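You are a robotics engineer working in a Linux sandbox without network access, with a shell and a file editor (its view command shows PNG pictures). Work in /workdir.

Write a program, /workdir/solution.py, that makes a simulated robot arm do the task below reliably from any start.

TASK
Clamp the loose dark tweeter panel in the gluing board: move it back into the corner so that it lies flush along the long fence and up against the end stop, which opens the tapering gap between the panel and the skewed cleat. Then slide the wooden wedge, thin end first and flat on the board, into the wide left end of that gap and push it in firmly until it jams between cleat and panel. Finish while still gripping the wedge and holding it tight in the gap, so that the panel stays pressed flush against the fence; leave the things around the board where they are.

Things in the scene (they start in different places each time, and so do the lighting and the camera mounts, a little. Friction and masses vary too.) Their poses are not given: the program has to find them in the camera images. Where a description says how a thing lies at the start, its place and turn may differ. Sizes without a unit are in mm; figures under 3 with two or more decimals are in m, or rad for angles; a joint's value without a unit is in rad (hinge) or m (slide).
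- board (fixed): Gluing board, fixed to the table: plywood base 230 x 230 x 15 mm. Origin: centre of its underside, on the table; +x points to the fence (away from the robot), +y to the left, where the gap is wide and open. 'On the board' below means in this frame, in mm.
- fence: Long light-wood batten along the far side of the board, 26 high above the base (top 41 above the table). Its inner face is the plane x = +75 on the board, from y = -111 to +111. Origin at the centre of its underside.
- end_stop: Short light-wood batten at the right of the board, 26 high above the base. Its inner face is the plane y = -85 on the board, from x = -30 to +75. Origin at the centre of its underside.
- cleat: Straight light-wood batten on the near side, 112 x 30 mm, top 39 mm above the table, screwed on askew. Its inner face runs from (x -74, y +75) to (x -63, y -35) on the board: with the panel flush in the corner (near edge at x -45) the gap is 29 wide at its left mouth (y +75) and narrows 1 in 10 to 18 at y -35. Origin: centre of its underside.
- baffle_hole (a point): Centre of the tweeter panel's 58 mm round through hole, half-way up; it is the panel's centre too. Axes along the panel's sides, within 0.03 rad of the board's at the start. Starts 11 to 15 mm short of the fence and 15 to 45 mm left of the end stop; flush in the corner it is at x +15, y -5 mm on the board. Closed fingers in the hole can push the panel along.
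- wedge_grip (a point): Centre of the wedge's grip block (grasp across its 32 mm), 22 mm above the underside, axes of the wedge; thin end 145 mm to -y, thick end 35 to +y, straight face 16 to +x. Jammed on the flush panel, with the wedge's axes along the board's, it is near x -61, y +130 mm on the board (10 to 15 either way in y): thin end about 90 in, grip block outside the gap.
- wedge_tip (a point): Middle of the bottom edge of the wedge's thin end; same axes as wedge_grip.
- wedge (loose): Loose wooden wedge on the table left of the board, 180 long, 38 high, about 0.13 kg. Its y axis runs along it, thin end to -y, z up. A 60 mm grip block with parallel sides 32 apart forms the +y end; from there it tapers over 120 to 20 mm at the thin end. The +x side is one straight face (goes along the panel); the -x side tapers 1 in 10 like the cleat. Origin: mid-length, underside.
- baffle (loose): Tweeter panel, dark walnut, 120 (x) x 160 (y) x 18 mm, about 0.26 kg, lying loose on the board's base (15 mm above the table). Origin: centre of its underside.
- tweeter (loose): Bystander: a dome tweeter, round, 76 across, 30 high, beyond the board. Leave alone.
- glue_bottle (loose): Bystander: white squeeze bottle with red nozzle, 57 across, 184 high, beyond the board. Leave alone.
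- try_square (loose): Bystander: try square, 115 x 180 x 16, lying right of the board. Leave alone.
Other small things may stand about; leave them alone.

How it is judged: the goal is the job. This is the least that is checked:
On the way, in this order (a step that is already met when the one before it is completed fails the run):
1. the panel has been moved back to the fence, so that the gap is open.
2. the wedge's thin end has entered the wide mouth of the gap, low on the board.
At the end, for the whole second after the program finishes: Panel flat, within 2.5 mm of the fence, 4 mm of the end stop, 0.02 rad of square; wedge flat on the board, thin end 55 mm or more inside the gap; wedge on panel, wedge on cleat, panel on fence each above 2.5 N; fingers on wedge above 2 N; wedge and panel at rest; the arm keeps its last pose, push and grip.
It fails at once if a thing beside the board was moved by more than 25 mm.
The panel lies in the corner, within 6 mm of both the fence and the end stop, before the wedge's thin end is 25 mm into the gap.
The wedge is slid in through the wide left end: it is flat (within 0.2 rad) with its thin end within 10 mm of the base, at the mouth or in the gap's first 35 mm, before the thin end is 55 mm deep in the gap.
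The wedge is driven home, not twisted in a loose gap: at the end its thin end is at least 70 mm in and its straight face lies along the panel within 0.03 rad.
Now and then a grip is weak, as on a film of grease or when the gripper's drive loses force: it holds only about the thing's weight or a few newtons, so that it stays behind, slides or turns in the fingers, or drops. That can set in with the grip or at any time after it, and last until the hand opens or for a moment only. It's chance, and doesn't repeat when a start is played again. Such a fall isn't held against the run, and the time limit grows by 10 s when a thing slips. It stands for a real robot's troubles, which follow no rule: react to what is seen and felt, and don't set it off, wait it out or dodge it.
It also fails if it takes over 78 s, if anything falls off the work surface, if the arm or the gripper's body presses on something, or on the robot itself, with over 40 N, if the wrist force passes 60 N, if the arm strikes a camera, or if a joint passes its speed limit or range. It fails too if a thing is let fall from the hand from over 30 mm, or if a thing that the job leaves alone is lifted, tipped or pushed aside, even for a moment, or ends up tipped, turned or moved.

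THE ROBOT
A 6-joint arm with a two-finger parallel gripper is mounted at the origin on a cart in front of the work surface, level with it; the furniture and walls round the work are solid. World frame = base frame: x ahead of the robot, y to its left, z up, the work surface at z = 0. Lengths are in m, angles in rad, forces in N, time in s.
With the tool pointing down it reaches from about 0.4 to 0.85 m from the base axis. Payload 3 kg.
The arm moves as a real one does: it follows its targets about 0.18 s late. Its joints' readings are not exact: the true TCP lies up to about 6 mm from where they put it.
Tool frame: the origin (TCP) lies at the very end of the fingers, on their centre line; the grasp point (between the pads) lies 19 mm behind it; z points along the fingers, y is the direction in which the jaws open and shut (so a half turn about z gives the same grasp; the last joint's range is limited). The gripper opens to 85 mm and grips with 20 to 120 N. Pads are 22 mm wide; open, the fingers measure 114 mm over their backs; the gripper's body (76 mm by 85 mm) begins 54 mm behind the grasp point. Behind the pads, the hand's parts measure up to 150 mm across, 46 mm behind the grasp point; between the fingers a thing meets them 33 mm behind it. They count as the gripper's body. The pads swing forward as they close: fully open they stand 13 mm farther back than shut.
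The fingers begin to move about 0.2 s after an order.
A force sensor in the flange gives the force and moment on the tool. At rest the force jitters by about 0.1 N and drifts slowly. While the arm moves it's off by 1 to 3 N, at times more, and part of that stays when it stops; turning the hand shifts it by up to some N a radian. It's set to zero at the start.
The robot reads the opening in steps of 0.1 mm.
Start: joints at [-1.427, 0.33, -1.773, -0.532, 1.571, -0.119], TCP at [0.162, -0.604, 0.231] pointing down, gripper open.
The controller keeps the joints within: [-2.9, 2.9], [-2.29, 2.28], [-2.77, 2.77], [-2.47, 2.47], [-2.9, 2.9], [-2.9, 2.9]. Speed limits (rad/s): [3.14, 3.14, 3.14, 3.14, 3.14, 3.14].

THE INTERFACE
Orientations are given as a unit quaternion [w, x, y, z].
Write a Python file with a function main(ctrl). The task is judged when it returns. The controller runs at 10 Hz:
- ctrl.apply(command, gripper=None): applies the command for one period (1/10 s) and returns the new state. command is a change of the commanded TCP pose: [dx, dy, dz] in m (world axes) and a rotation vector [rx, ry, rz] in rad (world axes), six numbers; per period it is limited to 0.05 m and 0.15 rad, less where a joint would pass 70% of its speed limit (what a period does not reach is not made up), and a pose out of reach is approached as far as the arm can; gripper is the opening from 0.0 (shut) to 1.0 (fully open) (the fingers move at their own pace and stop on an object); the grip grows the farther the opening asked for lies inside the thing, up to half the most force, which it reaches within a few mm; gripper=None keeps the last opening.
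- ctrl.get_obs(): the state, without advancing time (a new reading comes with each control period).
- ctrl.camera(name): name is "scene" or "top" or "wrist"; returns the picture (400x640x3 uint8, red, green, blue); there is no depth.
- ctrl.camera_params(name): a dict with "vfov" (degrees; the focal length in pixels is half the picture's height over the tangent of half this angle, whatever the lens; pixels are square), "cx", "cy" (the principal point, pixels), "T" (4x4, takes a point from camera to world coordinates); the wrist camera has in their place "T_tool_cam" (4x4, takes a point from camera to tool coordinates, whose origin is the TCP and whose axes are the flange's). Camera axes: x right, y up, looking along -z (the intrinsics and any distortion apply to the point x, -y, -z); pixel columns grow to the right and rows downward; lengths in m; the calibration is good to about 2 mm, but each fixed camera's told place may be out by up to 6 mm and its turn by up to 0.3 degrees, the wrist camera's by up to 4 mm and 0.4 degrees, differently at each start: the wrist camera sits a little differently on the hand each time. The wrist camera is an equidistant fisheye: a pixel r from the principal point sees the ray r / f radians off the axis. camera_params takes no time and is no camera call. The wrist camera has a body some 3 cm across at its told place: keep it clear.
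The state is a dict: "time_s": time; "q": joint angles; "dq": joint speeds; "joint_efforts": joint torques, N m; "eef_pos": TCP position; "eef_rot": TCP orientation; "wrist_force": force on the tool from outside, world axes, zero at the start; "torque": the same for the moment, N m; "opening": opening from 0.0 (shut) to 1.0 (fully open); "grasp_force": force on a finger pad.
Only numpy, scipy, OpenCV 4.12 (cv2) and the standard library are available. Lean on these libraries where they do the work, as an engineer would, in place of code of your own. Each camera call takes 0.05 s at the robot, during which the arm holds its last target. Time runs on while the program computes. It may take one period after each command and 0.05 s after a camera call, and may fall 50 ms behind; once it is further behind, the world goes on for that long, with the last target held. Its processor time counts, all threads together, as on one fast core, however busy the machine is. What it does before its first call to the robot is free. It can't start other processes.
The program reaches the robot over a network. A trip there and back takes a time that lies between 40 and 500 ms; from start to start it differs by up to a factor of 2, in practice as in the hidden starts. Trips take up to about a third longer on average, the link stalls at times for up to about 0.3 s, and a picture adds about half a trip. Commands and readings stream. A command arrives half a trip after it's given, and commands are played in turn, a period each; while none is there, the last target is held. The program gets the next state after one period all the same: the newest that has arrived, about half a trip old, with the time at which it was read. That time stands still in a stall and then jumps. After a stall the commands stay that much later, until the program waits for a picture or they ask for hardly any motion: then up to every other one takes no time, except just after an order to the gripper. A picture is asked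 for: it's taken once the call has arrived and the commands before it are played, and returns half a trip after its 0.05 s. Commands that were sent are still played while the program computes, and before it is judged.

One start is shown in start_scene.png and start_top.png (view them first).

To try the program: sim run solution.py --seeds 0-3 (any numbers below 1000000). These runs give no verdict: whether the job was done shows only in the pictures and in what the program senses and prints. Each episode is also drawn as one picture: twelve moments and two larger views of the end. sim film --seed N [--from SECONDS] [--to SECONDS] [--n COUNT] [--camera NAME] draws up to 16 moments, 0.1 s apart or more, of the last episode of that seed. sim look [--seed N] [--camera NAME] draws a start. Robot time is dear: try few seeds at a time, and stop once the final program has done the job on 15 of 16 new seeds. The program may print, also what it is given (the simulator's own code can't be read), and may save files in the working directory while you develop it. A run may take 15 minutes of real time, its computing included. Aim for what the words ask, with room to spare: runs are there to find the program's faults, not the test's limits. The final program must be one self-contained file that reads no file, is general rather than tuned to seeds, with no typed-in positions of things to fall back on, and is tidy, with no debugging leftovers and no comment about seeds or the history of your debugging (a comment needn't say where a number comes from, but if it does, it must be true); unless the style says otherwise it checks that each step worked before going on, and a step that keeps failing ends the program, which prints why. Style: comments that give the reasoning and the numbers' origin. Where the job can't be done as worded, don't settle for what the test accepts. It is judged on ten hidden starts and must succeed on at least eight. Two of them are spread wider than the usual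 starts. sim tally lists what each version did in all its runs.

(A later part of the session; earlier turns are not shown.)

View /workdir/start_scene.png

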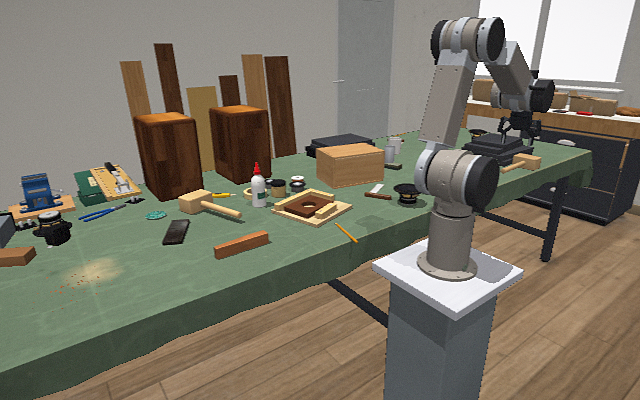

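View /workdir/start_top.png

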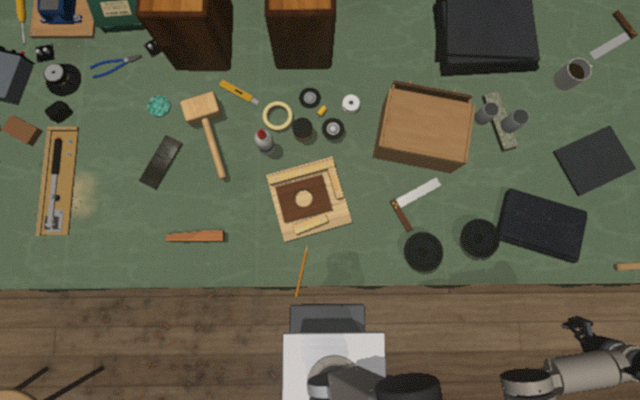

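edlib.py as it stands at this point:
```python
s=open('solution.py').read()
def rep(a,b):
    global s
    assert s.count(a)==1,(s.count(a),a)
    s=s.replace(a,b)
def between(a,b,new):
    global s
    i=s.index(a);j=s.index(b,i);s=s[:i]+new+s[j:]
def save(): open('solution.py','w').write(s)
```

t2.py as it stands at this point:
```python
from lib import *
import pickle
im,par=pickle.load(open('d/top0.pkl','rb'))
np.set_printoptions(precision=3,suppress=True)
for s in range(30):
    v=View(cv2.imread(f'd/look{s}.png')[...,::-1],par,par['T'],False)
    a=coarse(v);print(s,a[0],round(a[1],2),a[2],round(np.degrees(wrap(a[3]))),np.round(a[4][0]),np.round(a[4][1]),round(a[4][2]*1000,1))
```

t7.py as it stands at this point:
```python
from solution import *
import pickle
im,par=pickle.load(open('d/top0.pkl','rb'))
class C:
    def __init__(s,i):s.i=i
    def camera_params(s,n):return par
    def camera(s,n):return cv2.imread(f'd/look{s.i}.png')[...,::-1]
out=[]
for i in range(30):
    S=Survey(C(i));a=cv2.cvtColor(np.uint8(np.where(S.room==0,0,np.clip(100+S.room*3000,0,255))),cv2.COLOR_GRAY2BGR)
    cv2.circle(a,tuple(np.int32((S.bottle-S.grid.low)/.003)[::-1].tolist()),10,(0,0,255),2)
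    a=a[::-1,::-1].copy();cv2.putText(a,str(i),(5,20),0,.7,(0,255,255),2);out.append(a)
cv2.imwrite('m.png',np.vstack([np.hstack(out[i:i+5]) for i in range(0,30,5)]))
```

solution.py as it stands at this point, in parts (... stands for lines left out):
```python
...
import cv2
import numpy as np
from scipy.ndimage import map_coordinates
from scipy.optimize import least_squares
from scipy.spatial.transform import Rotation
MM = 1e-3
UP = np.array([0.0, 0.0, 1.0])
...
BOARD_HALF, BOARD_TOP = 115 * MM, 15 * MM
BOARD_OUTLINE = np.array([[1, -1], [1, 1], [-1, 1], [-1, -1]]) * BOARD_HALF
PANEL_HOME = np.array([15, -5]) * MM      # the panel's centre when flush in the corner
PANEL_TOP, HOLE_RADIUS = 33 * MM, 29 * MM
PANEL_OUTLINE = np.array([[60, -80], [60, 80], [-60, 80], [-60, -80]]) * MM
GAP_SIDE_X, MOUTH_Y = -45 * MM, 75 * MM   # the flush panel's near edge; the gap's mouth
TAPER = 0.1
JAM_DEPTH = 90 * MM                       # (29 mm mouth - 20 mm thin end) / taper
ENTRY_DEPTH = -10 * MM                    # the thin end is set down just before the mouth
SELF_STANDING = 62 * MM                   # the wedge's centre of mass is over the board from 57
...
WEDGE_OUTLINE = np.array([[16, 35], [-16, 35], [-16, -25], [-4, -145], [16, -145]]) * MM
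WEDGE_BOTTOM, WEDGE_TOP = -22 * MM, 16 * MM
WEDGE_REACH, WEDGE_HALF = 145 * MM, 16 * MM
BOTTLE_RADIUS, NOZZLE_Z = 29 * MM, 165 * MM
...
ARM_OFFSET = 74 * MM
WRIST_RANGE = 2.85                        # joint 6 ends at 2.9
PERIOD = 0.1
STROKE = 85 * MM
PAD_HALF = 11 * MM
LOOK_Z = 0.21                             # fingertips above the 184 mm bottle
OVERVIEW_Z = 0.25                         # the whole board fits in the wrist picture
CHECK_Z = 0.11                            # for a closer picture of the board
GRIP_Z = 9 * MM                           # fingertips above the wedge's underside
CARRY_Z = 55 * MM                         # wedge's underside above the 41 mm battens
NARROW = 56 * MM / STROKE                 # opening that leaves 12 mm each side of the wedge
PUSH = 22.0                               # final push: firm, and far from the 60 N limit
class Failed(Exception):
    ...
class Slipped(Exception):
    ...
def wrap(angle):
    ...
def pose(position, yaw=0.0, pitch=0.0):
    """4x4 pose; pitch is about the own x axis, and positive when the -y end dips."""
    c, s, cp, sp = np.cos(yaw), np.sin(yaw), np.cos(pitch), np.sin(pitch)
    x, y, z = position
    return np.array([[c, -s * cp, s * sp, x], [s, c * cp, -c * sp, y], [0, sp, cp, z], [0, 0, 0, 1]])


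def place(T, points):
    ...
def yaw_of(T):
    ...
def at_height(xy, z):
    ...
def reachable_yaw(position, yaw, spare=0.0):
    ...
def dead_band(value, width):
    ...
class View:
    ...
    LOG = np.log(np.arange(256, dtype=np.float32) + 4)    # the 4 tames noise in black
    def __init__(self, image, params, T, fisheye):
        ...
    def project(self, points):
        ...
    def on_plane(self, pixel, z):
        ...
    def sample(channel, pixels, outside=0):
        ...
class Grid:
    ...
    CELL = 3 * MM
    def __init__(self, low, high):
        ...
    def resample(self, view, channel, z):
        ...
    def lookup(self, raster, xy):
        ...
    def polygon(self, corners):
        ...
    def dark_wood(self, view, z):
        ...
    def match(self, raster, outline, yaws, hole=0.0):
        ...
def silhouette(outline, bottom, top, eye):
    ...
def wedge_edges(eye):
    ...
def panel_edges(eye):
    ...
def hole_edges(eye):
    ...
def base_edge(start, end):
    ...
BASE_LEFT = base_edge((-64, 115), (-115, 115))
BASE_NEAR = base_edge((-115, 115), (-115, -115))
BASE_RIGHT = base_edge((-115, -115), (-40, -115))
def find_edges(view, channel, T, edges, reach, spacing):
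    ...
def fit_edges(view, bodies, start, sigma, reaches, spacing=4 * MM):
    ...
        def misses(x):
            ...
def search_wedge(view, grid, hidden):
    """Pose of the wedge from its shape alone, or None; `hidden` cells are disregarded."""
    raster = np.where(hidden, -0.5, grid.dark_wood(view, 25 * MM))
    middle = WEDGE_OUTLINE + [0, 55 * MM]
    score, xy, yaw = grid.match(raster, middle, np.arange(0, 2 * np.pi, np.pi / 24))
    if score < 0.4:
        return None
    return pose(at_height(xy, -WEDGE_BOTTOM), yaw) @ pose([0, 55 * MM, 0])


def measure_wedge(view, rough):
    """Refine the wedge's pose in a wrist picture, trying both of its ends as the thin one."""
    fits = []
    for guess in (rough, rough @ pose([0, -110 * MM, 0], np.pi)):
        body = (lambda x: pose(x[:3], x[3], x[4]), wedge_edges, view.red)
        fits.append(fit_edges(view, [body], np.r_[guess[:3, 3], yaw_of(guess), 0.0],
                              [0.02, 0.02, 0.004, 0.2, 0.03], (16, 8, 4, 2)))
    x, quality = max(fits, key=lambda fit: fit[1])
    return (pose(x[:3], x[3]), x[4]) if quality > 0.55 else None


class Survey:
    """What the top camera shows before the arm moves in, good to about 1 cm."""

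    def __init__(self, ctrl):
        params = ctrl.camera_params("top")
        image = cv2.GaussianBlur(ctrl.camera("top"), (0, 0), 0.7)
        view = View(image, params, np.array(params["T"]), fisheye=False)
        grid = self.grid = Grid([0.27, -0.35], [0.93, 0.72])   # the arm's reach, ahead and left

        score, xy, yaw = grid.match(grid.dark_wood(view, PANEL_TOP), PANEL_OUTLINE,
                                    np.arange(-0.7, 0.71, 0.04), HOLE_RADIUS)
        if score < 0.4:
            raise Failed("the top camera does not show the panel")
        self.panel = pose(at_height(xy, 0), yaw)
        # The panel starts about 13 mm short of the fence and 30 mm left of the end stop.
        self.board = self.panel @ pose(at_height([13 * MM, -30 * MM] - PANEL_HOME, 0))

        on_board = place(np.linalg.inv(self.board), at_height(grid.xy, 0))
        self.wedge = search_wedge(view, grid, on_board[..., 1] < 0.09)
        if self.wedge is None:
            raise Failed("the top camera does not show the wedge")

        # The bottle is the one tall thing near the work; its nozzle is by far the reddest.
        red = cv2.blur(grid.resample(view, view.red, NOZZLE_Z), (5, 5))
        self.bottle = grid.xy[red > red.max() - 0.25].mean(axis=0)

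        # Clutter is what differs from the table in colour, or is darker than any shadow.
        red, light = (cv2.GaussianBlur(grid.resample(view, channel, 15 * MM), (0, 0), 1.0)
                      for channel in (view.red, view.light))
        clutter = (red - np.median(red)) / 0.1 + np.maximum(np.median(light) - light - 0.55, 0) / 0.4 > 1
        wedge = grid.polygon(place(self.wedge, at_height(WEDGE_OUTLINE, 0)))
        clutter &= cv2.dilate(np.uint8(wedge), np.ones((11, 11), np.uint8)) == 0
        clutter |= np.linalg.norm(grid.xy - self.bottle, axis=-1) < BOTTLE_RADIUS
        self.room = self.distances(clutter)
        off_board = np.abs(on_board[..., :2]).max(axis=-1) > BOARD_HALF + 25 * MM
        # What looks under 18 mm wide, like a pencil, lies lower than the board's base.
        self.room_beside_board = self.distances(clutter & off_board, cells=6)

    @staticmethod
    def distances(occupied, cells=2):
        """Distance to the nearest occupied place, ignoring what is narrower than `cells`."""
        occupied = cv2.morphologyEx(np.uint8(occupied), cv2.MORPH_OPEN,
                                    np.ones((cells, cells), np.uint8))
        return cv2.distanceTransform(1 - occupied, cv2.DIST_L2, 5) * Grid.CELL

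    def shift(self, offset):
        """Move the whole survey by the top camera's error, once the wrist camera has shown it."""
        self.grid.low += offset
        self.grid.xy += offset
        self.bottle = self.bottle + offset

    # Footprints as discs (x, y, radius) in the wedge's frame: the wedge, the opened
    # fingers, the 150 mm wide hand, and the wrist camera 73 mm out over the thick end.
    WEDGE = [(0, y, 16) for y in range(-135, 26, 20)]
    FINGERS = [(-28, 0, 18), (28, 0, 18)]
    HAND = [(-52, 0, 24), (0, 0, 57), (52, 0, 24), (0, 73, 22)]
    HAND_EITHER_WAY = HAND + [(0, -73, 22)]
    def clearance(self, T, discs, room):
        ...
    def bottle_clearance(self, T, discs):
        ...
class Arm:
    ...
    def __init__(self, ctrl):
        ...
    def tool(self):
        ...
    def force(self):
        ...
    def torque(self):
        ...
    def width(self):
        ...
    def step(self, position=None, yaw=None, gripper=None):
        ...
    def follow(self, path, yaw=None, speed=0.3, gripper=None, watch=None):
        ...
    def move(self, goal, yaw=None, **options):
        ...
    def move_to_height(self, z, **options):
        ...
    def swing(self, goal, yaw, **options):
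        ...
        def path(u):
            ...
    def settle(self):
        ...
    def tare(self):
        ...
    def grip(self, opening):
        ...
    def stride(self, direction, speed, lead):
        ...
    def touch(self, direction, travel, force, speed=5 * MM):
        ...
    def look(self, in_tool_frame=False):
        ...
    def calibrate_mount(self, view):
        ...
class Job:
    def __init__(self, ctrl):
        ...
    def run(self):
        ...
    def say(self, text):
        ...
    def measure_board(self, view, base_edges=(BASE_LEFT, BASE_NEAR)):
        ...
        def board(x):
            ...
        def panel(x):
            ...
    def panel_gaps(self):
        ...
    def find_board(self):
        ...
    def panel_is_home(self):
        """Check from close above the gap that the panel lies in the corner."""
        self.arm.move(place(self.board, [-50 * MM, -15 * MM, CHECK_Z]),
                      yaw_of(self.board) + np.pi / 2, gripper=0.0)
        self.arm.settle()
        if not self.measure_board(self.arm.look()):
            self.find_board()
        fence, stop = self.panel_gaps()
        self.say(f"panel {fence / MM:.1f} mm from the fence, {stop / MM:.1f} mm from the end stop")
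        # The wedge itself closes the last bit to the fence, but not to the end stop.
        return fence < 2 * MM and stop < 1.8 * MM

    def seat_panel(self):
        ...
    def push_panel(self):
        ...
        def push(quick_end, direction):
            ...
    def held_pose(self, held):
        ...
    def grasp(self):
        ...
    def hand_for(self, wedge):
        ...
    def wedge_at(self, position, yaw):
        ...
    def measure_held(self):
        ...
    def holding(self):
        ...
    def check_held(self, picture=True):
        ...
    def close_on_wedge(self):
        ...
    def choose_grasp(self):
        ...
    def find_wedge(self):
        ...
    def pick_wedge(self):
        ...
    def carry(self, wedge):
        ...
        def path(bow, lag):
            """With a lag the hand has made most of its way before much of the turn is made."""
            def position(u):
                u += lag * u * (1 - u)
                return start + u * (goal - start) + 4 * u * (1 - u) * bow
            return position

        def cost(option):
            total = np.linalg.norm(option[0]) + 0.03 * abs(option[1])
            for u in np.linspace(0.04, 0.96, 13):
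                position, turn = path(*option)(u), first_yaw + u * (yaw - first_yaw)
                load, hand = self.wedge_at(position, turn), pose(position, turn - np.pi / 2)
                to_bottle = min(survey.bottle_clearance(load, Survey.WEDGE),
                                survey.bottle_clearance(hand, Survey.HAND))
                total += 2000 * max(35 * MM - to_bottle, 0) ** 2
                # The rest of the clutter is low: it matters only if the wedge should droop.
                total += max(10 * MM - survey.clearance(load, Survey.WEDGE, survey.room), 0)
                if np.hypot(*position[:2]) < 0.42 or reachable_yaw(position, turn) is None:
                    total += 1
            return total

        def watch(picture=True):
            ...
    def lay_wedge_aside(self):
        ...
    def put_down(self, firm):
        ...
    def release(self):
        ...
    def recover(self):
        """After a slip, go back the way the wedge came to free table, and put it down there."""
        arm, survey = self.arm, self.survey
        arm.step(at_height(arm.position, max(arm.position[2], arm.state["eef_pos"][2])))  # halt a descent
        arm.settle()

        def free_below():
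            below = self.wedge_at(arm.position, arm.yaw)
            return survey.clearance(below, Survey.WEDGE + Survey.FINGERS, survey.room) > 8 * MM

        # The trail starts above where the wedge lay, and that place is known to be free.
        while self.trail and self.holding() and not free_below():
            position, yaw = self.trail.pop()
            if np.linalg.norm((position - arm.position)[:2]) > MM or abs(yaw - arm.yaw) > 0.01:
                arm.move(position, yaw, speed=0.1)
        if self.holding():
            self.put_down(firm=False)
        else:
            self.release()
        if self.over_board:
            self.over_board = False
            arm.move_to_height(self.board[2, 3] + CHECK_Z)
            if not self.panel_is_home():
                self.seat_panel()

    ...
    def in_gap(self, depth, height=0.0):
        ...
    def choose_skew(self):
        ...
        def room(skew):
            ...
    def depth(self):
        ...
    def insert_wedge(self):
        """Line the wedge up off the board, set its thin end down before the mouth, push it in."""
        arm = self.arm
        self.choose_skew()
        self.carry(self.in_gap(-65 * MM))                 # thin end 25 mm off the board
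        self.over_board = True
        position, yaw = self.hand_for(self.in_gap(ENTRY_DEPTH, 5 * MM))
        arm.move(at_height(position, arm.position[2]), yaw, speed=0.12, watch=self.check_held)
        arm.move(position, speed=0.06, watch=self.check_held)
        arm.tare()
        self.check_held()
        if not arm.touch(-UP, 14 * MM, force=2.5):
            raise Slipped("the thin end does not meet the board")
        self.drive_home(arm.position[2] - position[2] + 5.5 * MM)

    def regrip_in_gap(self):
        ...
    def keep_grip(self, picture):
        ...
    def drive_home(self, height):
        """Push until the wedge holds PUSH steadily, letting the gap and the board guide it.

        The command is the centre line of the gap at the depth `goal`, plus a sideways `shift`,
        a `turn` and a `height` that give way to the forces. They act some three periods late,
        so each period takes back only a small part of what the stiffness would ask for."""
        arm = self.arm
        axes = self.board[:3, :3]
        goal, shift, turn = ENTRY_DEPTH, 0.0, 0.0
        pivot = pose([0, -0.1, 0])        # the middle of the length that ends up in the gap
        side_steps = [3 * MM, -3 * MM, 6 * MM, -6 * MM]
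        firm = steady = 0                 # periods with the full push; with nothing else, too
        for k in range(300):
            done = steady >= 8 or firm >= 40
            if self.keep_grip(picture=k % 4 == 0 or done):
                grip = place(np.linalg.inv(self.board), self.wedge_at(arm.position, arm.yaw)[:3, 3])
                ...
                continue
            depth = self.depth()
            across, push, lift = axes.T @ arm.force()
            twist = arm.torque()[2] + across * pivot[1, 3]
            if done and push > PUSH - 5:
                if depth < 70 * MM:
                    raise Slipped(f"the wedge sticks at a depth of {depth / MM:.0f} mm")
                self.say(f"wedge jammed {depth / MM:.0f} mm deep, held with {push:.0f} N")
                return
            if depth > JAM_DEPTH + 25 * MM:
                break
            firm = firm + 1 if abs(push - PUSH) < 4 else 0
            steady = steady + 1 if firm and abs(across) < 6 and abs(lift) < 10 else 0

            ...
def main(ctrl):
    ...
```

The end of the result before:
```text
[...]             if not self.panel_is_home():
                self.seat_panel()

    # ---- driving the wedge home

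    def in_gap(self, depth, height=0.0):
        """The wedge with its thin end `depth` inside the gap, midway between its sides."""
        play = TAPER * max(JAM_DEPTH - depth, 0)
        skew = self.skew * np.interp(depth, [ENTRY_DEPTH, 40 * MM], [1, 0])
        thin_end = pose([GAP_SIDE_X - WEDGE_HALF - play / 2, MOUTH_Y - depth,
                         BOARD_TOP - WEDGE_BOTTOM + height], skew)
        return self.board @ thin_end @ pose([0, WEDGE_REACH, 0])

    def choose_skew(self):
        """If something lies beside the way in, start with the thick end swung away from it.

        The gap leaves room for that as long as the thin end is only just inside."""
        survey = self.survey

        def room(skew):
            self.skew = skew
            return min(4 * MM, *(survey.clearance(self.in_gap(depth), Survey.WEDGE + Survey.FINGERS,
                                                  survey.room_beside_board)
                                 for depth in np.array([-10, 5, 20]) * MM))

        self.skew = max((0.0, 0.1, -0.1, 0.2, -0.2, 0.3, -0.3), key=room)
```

```bash
cd /workdir; cat > ed9.py <<'E'
from edlib import *
rep('''    return np.array([[c, -s * cp, s * sp, x], [s, c * cp, -c * sp, y], [0, sp, cp, z], [0, 0, 0, 1]])''','''    return np.array([[c, -s * cp, s * sp, x],
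                     [s, c * cp, -c * sp, y],
                     [0, sp, cp, z],
                     [0, 0, 0, 1]])''')
rep('''        clutter = (red - np.median(red)) / 0.1 + np.maximum(np.median(light) - light - 0.55, 0) / 0.4 > 1
''','''        redder = red - np.median(red)
        darker = np.maximum(np.median(light) - light - 0.55, 0)
        clutter = redder / 0.1 + darker / 0.4 > 1
''')
rep('''        self.bottle = grid.xy[red > red.max() - 0.25].mean(axis=0)
''','''        peak = grid.xy[np.unravel_index(red.argmax(), red.shape)]
        near_peak = np.linalg.norm(grid.xy - peak, axis=-1) < BOTTLE_RADIUS
        self.bottle = grid.xy[near_peak & (red > red.max() - 0.25)].mean(axis=0)
''')
rep('''        arm.step(at_height(arm.position, max(arm.position[2], arm.state["eef_pos"][2])))  # halt a descent
''','''        # First call off whatever is left of a descent.
        arm.step(at_height(arm.position, max(arm.position[2], arm.state["eef_pos"][2])))
''')
rep('''self.say(f"wedge jammed {depth / MM:.0f} mm deep, held with {push:.0f} N")''','''self.say(f"wedge jammed {depth / MM:.0f} mm deep, held with {push:.0f} N "
                         f"({across:.0f} N across, {lift:.0f} N down), "
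                         f"{(arm.state['eef_pos'][2] - touch_level) / MM:.1f} mm above first touch")''')
rep('''        goal, shift, turn = ENTRY_DEPTH, 0.0, 0.0
''','''        touch_level = arm.state["eef_pos"][2]
        goal, shift, turn = ENTRY_DEPTH, 0.0, 0.0
''')
rep('''        def cost(option):
''','''        def cost(option):
            """In metres of detour; coming within 35 mm of the bottle soon outweighs the rest."""
''')
rep('''    middle = WEDGE_OUTLINE + [0, 55 * MM]''','''    middle = WEDGE_OUTLINE + [0, 55 * MM]                 # about mid-length, to turn on the spot''')
rep('''        self.drive_home(arm.position[2] - position[2] + 5.5 * MM)''','''        # Start half a millimetre above the touch; `position` was 5 mm above the seen board.
        self.drive_home(arm.position[2] - position[2] + 5.5 * MM)''')
rep('''    # Footprints as discs (x, y, radius) in the wedge's frame''','''    # Footprints as discs (x, y, radius in mm) in the wedge's frame''')
rep("        # The wedge itself closes","        # The fit is good to about 0.6 mm.\n        # The wedge itself closes")
save()
E
python3 ed9.py; awk 'length>100{print FNR": "length}' solution.py; sed -n '/def insert_wedge/,$p' solution.py
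cat > t8.py <<'E'
from solution import *
import pickle,glob
im,par=pickle.load(open('d/top0.pkl','rb'))
class C:
    def __init__(s,i):s.i=i
    def camera_params(s,n):return par
    def camera(s,n):return cv2.imread(f'd/look{s.i}.png')[...,::-1]
m=Grid.match;R=[]
def mm(s,*a):
    r=m(s,*a);R.append(r[0]);return r
Grid.match=mm
for i in range(30):Survey(C(i))
print(np.round(R[::2],2),np.round(R[1::2],2))
E
python3 t8.py; sim run solution.py --seeds 100-103
```

```text
    def insert_wedge(self):
        """Line the wedge up off the board, set its thin end down before the mouth, push it in."""
        arm = self.arm
        self.choose_skew()
        self.carry(self.in_gap(-65 * MM))                 # thin end 25 mm off the board
        self.over_board = True
        position, yaw = self.hand_for(self.in_gap(ENTRY_DEPTH, 5 * MM))
        arm.move(at_height(position, arm.position[2]), yaw, speed=0.12, watch=self.check_held)
        arm.move(position, speed=0.06, watch=self.check_held)
        arm.tare()
        self.check_held()
        if not arm.touch(-UP, 14 * MM, force=2.5):
            raise Slipped("the thin end does not meet the board")
        # Start half a millimetre above the touch; `position` was 5 mm above the seen board.
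        self.drive_home(arm.position[2] - position[2] + 5.5 * MM)

    def regrip_in_gap(self):
        """Let go of the wedge, which is far enough in to lie on the board, and take it anew."""
        arm = self.arm
        _, along, up, _, _ = self.held - self.first_held
        block = arm.state["eef_pos"] + self.board[:3, :3] @ [0, along, up]
        arm.grip(NARROW)
        arm.move(block, speed=0.05)
        arm.tare()
        self.close_on_wedge()

    def keep_grip(self, picture):
        """Check the grip during the push. Returns whether the wedge had to be gripped anew."""
        try:
            self.check_held(picture)
            if self.depth() > SELF_STANDING and self.arm.state["grasp_force"] < 15:
                raise Slipped("the grip has lost its force")
            return False
        except Slipped as why:
            if self.depth() < SELF_STANDING or not self.holding():
                raise
            self.say(f"{why}; gripping it anew in the gap")
            self.regrip_in_gap()
            return True

    def drive_home(self, height):
        """Push until the wedge holds PUSH steadily, letting the gap and the board guide it.

        The command is the centre line of the gap at the depth `goal`, plus a sideways `shift`,
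        a `turn` and a `height` that give way to the forces. They act some three periods late,
        so each period takes back only a small part of what the stiffness would ask for."""
        arm = self.arm
        axes = self.board[:3, :3]
        touch_level = arm.state["eef_pos"][2]
        goal, shift, turn = ENTRY_DEPTH, 0.0, 0.0
        pivot = pose([0, -0.1, 0])        # the middle of the length that ends up in the gap
        side_steps = [3 * MM, -3 * MM, 6 * MM, -6 * MM]
        firm = steady = 0                 # periods with the full push; with nothing else, too
        for k in range(300):
            done = steady >= 8 or firm >= 40
            if self.keep_grip(picture=k % 4 == 0 or done):
                grip = place(np.linalg.inv(self.board), self.wedge_at(arm.position, arm.yaw)[:3, 3])
                goal = MOUTH_Y + WEDGE_REACH - grip[1]
                height = grip[2] - BOARD_TOP + WEDGE_BOTTOM + 0.7 * MM    # closing pressed it down
                firm = steady = 0
                continue
            depth = self.depth()
            across, push, lift = axes.T @ arm.force()
            twist = arm.torque()[2] + across * pivot[1, 3]
            if done and push > PUSH - 5:
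                if depth < 70 * MM:
                    raise Slipped(f"the wedge sticks at a depth of {depth / MM:.0f} mm")
                self.say(f"wedge jammed {depth / MM:.0f} mm deep, held with {push:.0f} N "
                         f"({across:.0f} N across, {lift:.0f} N down), "
                         f"{(arm.state['eef_pos'][2] - touch_level) / MM:.1f} mm above first touch")
                return
            if depth > JAM_DEPTH + 25 * MM:
                break
            firm = firm + 1 if abs(push - PUSH) < 4 else 0
            steady = steady + 1 if firm and abs(across) < 6 and abs(lift) < 10 else 0

            if depth < 10 * MM and push > 8 and push > abs(lift):
                if not side_steps:
                    raise Failed("the thin end does not find the mouth of the gap")
                self.say("the thin end has caught at the mouth; trying beside")
                goal = ENTRY_DEPTH
                for shift in (shift, side_steps.pop(0)):      # straight back, then aside
                    arm.move(*self.hand_for(self.in_gap(goal, height) @ pose([shift, 0, 0])))
                arm.settle()
                continue

            # Led by the force: about 12 mm/s at the mouth and near the jam, 24 mm/s between.
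            advance = np.interp(depth / MM, [2, 6, 55, 72], [0.055, 0.11, 0.11, 0.05]) * MM
            advance *= PUSH - push
            if advance > 0:
                # While a joint sticks, the others bend the path into the board, with up to
                # 40 N (measured). So the advance waits while the height gives way.
                advance *= np.interp(abs(lift), [7, 16], [1, 0])
                advance = min(advance, arm.stride(-axes[:, 1], 25 * MM, 4 * MM + 1.5 * advance))
            goal += advance
            # Once the wedge bites it is several times stiffer to move, so the gains drop.
            calm = 1.0 if push < 9 else 0.3
            shift += calm * 0.02 * MM * dead_band(across, 1.2)
            turn += calm * 0.003 * dead_band(twist, 0.08)
            # Rise quickly only up to where the hand is, or it would jump when the joint frees.
            headroom = max(arm.state["eef_pos"][2] + 0.3 * MM - arm.position[2], 0.12 * MM)
            height += np.clip(0.08 * MM * dead_band(lift, 5.0), -0.3 * MM, headroom)
            if depth > 50 * MM and lift < 2:              # far enough in to be laid on the board
                height -= calm * 0.12 * MM
            yielding = pose([shift, 0, 0]) @ pivot @ pose([0, 0, 0], turn) @ np.linalg.inv(pivot)
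            arm.step(*self.hand_for(self.in_gap(goal, height) @ yielding))
        raise Failed("the wedge does not jam")


def main(ctrl):
    try:
        Job(ctrl).run()
    except Failed as why:
        print(f"Stopped: {why}")
[0.79 0.88 0.82 0.75 0.88 0.82 0.84 0.84 0.88 0.85 0.78 0.79 0.81 0.69
 0.82 0.87 0.86 0.87 0.62 0.83 0.87 0.81 0.84 0.85 0.9  0.81 0.68 0.74
 0.86 0.75] [0.88 0.79 0.78 0.87 0.91 0.78 0.77 0.86 0.88 0.89 0.81 0.82 0.79 0.87
 0.83 0.89 0.84 0.8  0.81 0.87 0.83 0.89 0.82 0.83 0.9  0.88 0.8  0.79
 0.93 0.89]
seed 100: ran (43.03 s, 0.57 s of it while the program computed)
  peaks (forces smoothed over 0.04 s; joint_speed as a share of its limit): {'wrist_N': 23.21, 'joint_speed': 0.48}
  printed:
     14.0 s: panel 0.1 mm from the fence, -0.1 mm from the end stop
     21.4 s: wedge gripped
     41.7 s: wedge jammed 90 mm deep, held with 23 N (-2 N across, -2 N down), 2.6 mm above first touch
seed 101: ran (40.9 s, 0.48 s of it while the program computed)
  peaks (forces smoothed over 0.04 s; joint_speed as a share of its limit): {'wrist_N': 22.12, 'joint_speed': 0.23}
  printed:
     14.8 s: panel 0.1 mm from the fence, 0.4 mm from the end stop
     20.7 s: wedge gripped
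     39.6 s: wedge jammed 89 mm deep, held with 22 N (6 N across, 1 N down), 1.2 mm above first touch
seed 102: ran (43.1 s, 0.68 s of it while the program computed)
  peaks (forces smoothed over 0.04 s; joint_speed as a share of its limit): {'wrist_N': 32.27, 'joint_speed': 0.23}
  printed:
     14.1 s: panel 0.0 mm from the fence, 0.4 mm from the end stop
     19.8 s: wedge gripped
     41.8 s: wedge jammed 90 mm deep, held with 22 N (6 N across, 3 N down), 1.1 mm above first touch
seed 103: ran (39.91 s, 0.47 s of it while the program computed)
  peaks (forces smoothed over 0.04 s; joint_speed as a share of its limit): {'wrist_N': 23.73, 'joint_speed': 0.26}
  printed:
     14.5 s: panel -0.5 mm from the fence, 0.3 mm from the end stop
     20.6 s: wedge gripped
     38.6 s: wedge jammed 90 mm deep, held with 24 N (0 N across, 6 N down), 1.7 mm above first touch
seed 100 drawn, picture: /workdir/pics/film_29_100.png
seed 101 drawn, picture: /workdir/pics/film_29_101.png
seed 102 drawn, picture: /workdir/pics/film_29_102.png
seed 103 drawn, picture: /workdir/pics/film_29_103.png
4 run
```

View /workdir/pics/film_29_100.png

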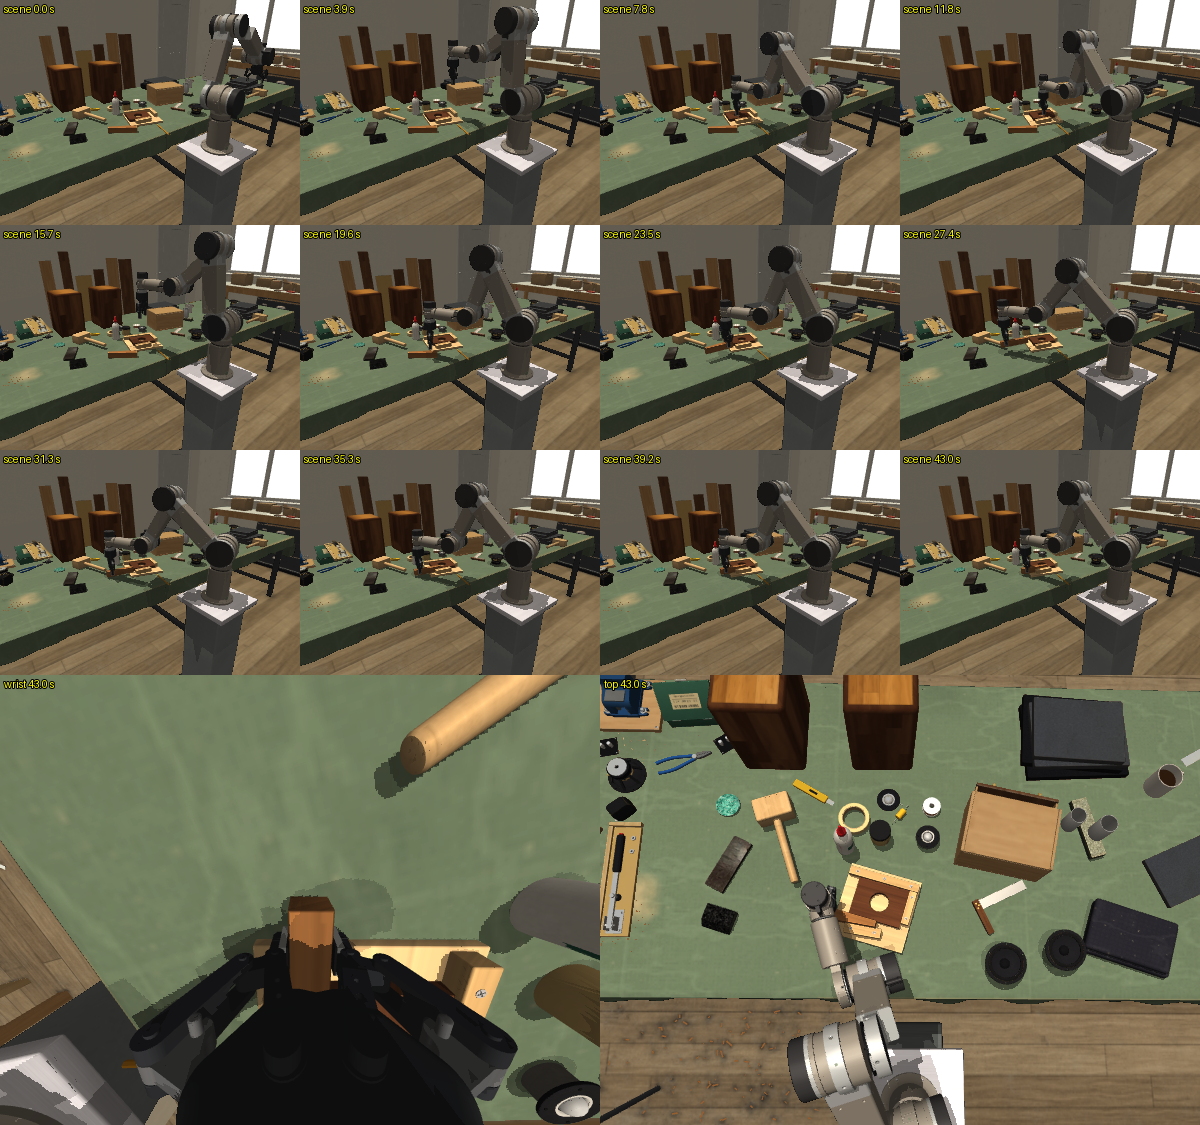

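```bash
cd /workdir; cat > ed10.py <<'E'
from edlib import *
rep('''        touch_level = arm.state["eef_pos"][2]
''','''        board_level = None                # the hand's height when the wedge last lay on the board
''')
rep('''                self.say(f"wedge jammed {depth / MM:.0f} mm deep, held with {push:.0f} N "
                         f"({across:.0f} N across, {lift:.0f} N down), "
                         f"{(arm.state['eef_pos'][2] - touch_level) / MM:.1f} mm above first touch")
''','''                self.say(f"wedge jammed {depth / MM:.0f} mm deep, held with {push:.0f} N "
                         f"({across:.0f} N across, {lift:.0f} N down), "
                         f"{hover / MM:.1f} mm above the board")
''')
rep('''            if done and push > PUSH - 5:''','''            if depth > 50 * MM and lift > 2.5 and push < 9:
                board_level = arm.state["eef_pos"][2]
            hover = np.inf if board_level is None else arm.state["eef_pos"][2] - board_level
            if done and push > PUSH - 5:''')
rep('''            goal += advance
''','''            # The jam, from 75 mm on, would keep the wedge at its height: let it come down first.
            if goal > 72 * MM and hover > 0.7 * MM and push < 9 and patience > 0:
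                advance, patience = 0.0, patience - 1
            goal += advance
''')
rep('''        for k in range(300):''','''        patience = 35                     # periods to wait for the board; enough to sink 4 mm
        for k in range(300):''')
rep("if depth > 50 * MM and lift < 2: ","if depth > 50 * MM and lift < 3: ")
rep('''                firm = steady = 0
                continue''','''                board_level, firm, steady = arm.state["eef_pos"][2], 0, 0
                continue''')
save()
E
python3 ed10.py; awk 'length>100{print FNR": "length}' solution.py; sim run solution.py --seeds 104-107 | grep -v drawn
```

```text
seed 104: ran (40.68 s, 0.33 s of it while the program computed)
  peaks (forces smoothed over 0.04 s; joint_speed as a share of its limit): {'wrist_N': 24.05, 'joint_speed': 0.36}
  printed:
     14.2 s: panel 0.5 mm from the fence, 0.3 mm from the end stop
     20.6 s: wedge gripped
     39.4 s: wedge jammed 90 mm deep, held with 24 N (2 N across, -4 N down), 0.8 mm above the board
seed 105: ran (39.55 s, 0.41 s of it while the program computed)
  peaks (forces smoothed over 0.04 s; joint_speed as a share of its limit): {'wrist_N': 25.1, 'joint_speed': 0.32}
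  printed:
     14.5 s: panel -0.2 mm from the fence, -0.1 mm from the end stop
     20.2 s: wedge gripped
     38.2 s: wedge jammed 90 mm deep, held with 22 N (3 N across, 2 N down), 0.3 mm above the board
seed 106: ran (48.24 s, 0.41 s of it while the program computed)
  peaks (forces smoothed over 0.04 s; joint_speed as a share of its limit): {'wrist_N': 27.04, 'joint_speed': 0.59}
  printed:
     14.9 s: panel 0.1 mm from the fence, 0.3 mm from the end stop
     21.1 s: wedge gripped
     46.9 s: wedge jammed 88 mm deep, held with 24 N (-6 N across, 9 N down), -1.4 mm above the board
seed 107: ran (42.0 s, 0.47 s of it while the program computed)
  peaks (forces smoothed over 0.04 s; joint_speed as a share of its limit): {'wrist_N': 27.33, 'joint_speed': 0.4}
  printed:
     13.9 s: panel -0.2 mm from the fence, -0.1 mm from the end stop
     20.1 s: wedge gripped
     40.7 s: wedge jammed 90 mm deep, held with 22 N (3 N across, -1 N down), 0.7 mm above the board
4 run
```

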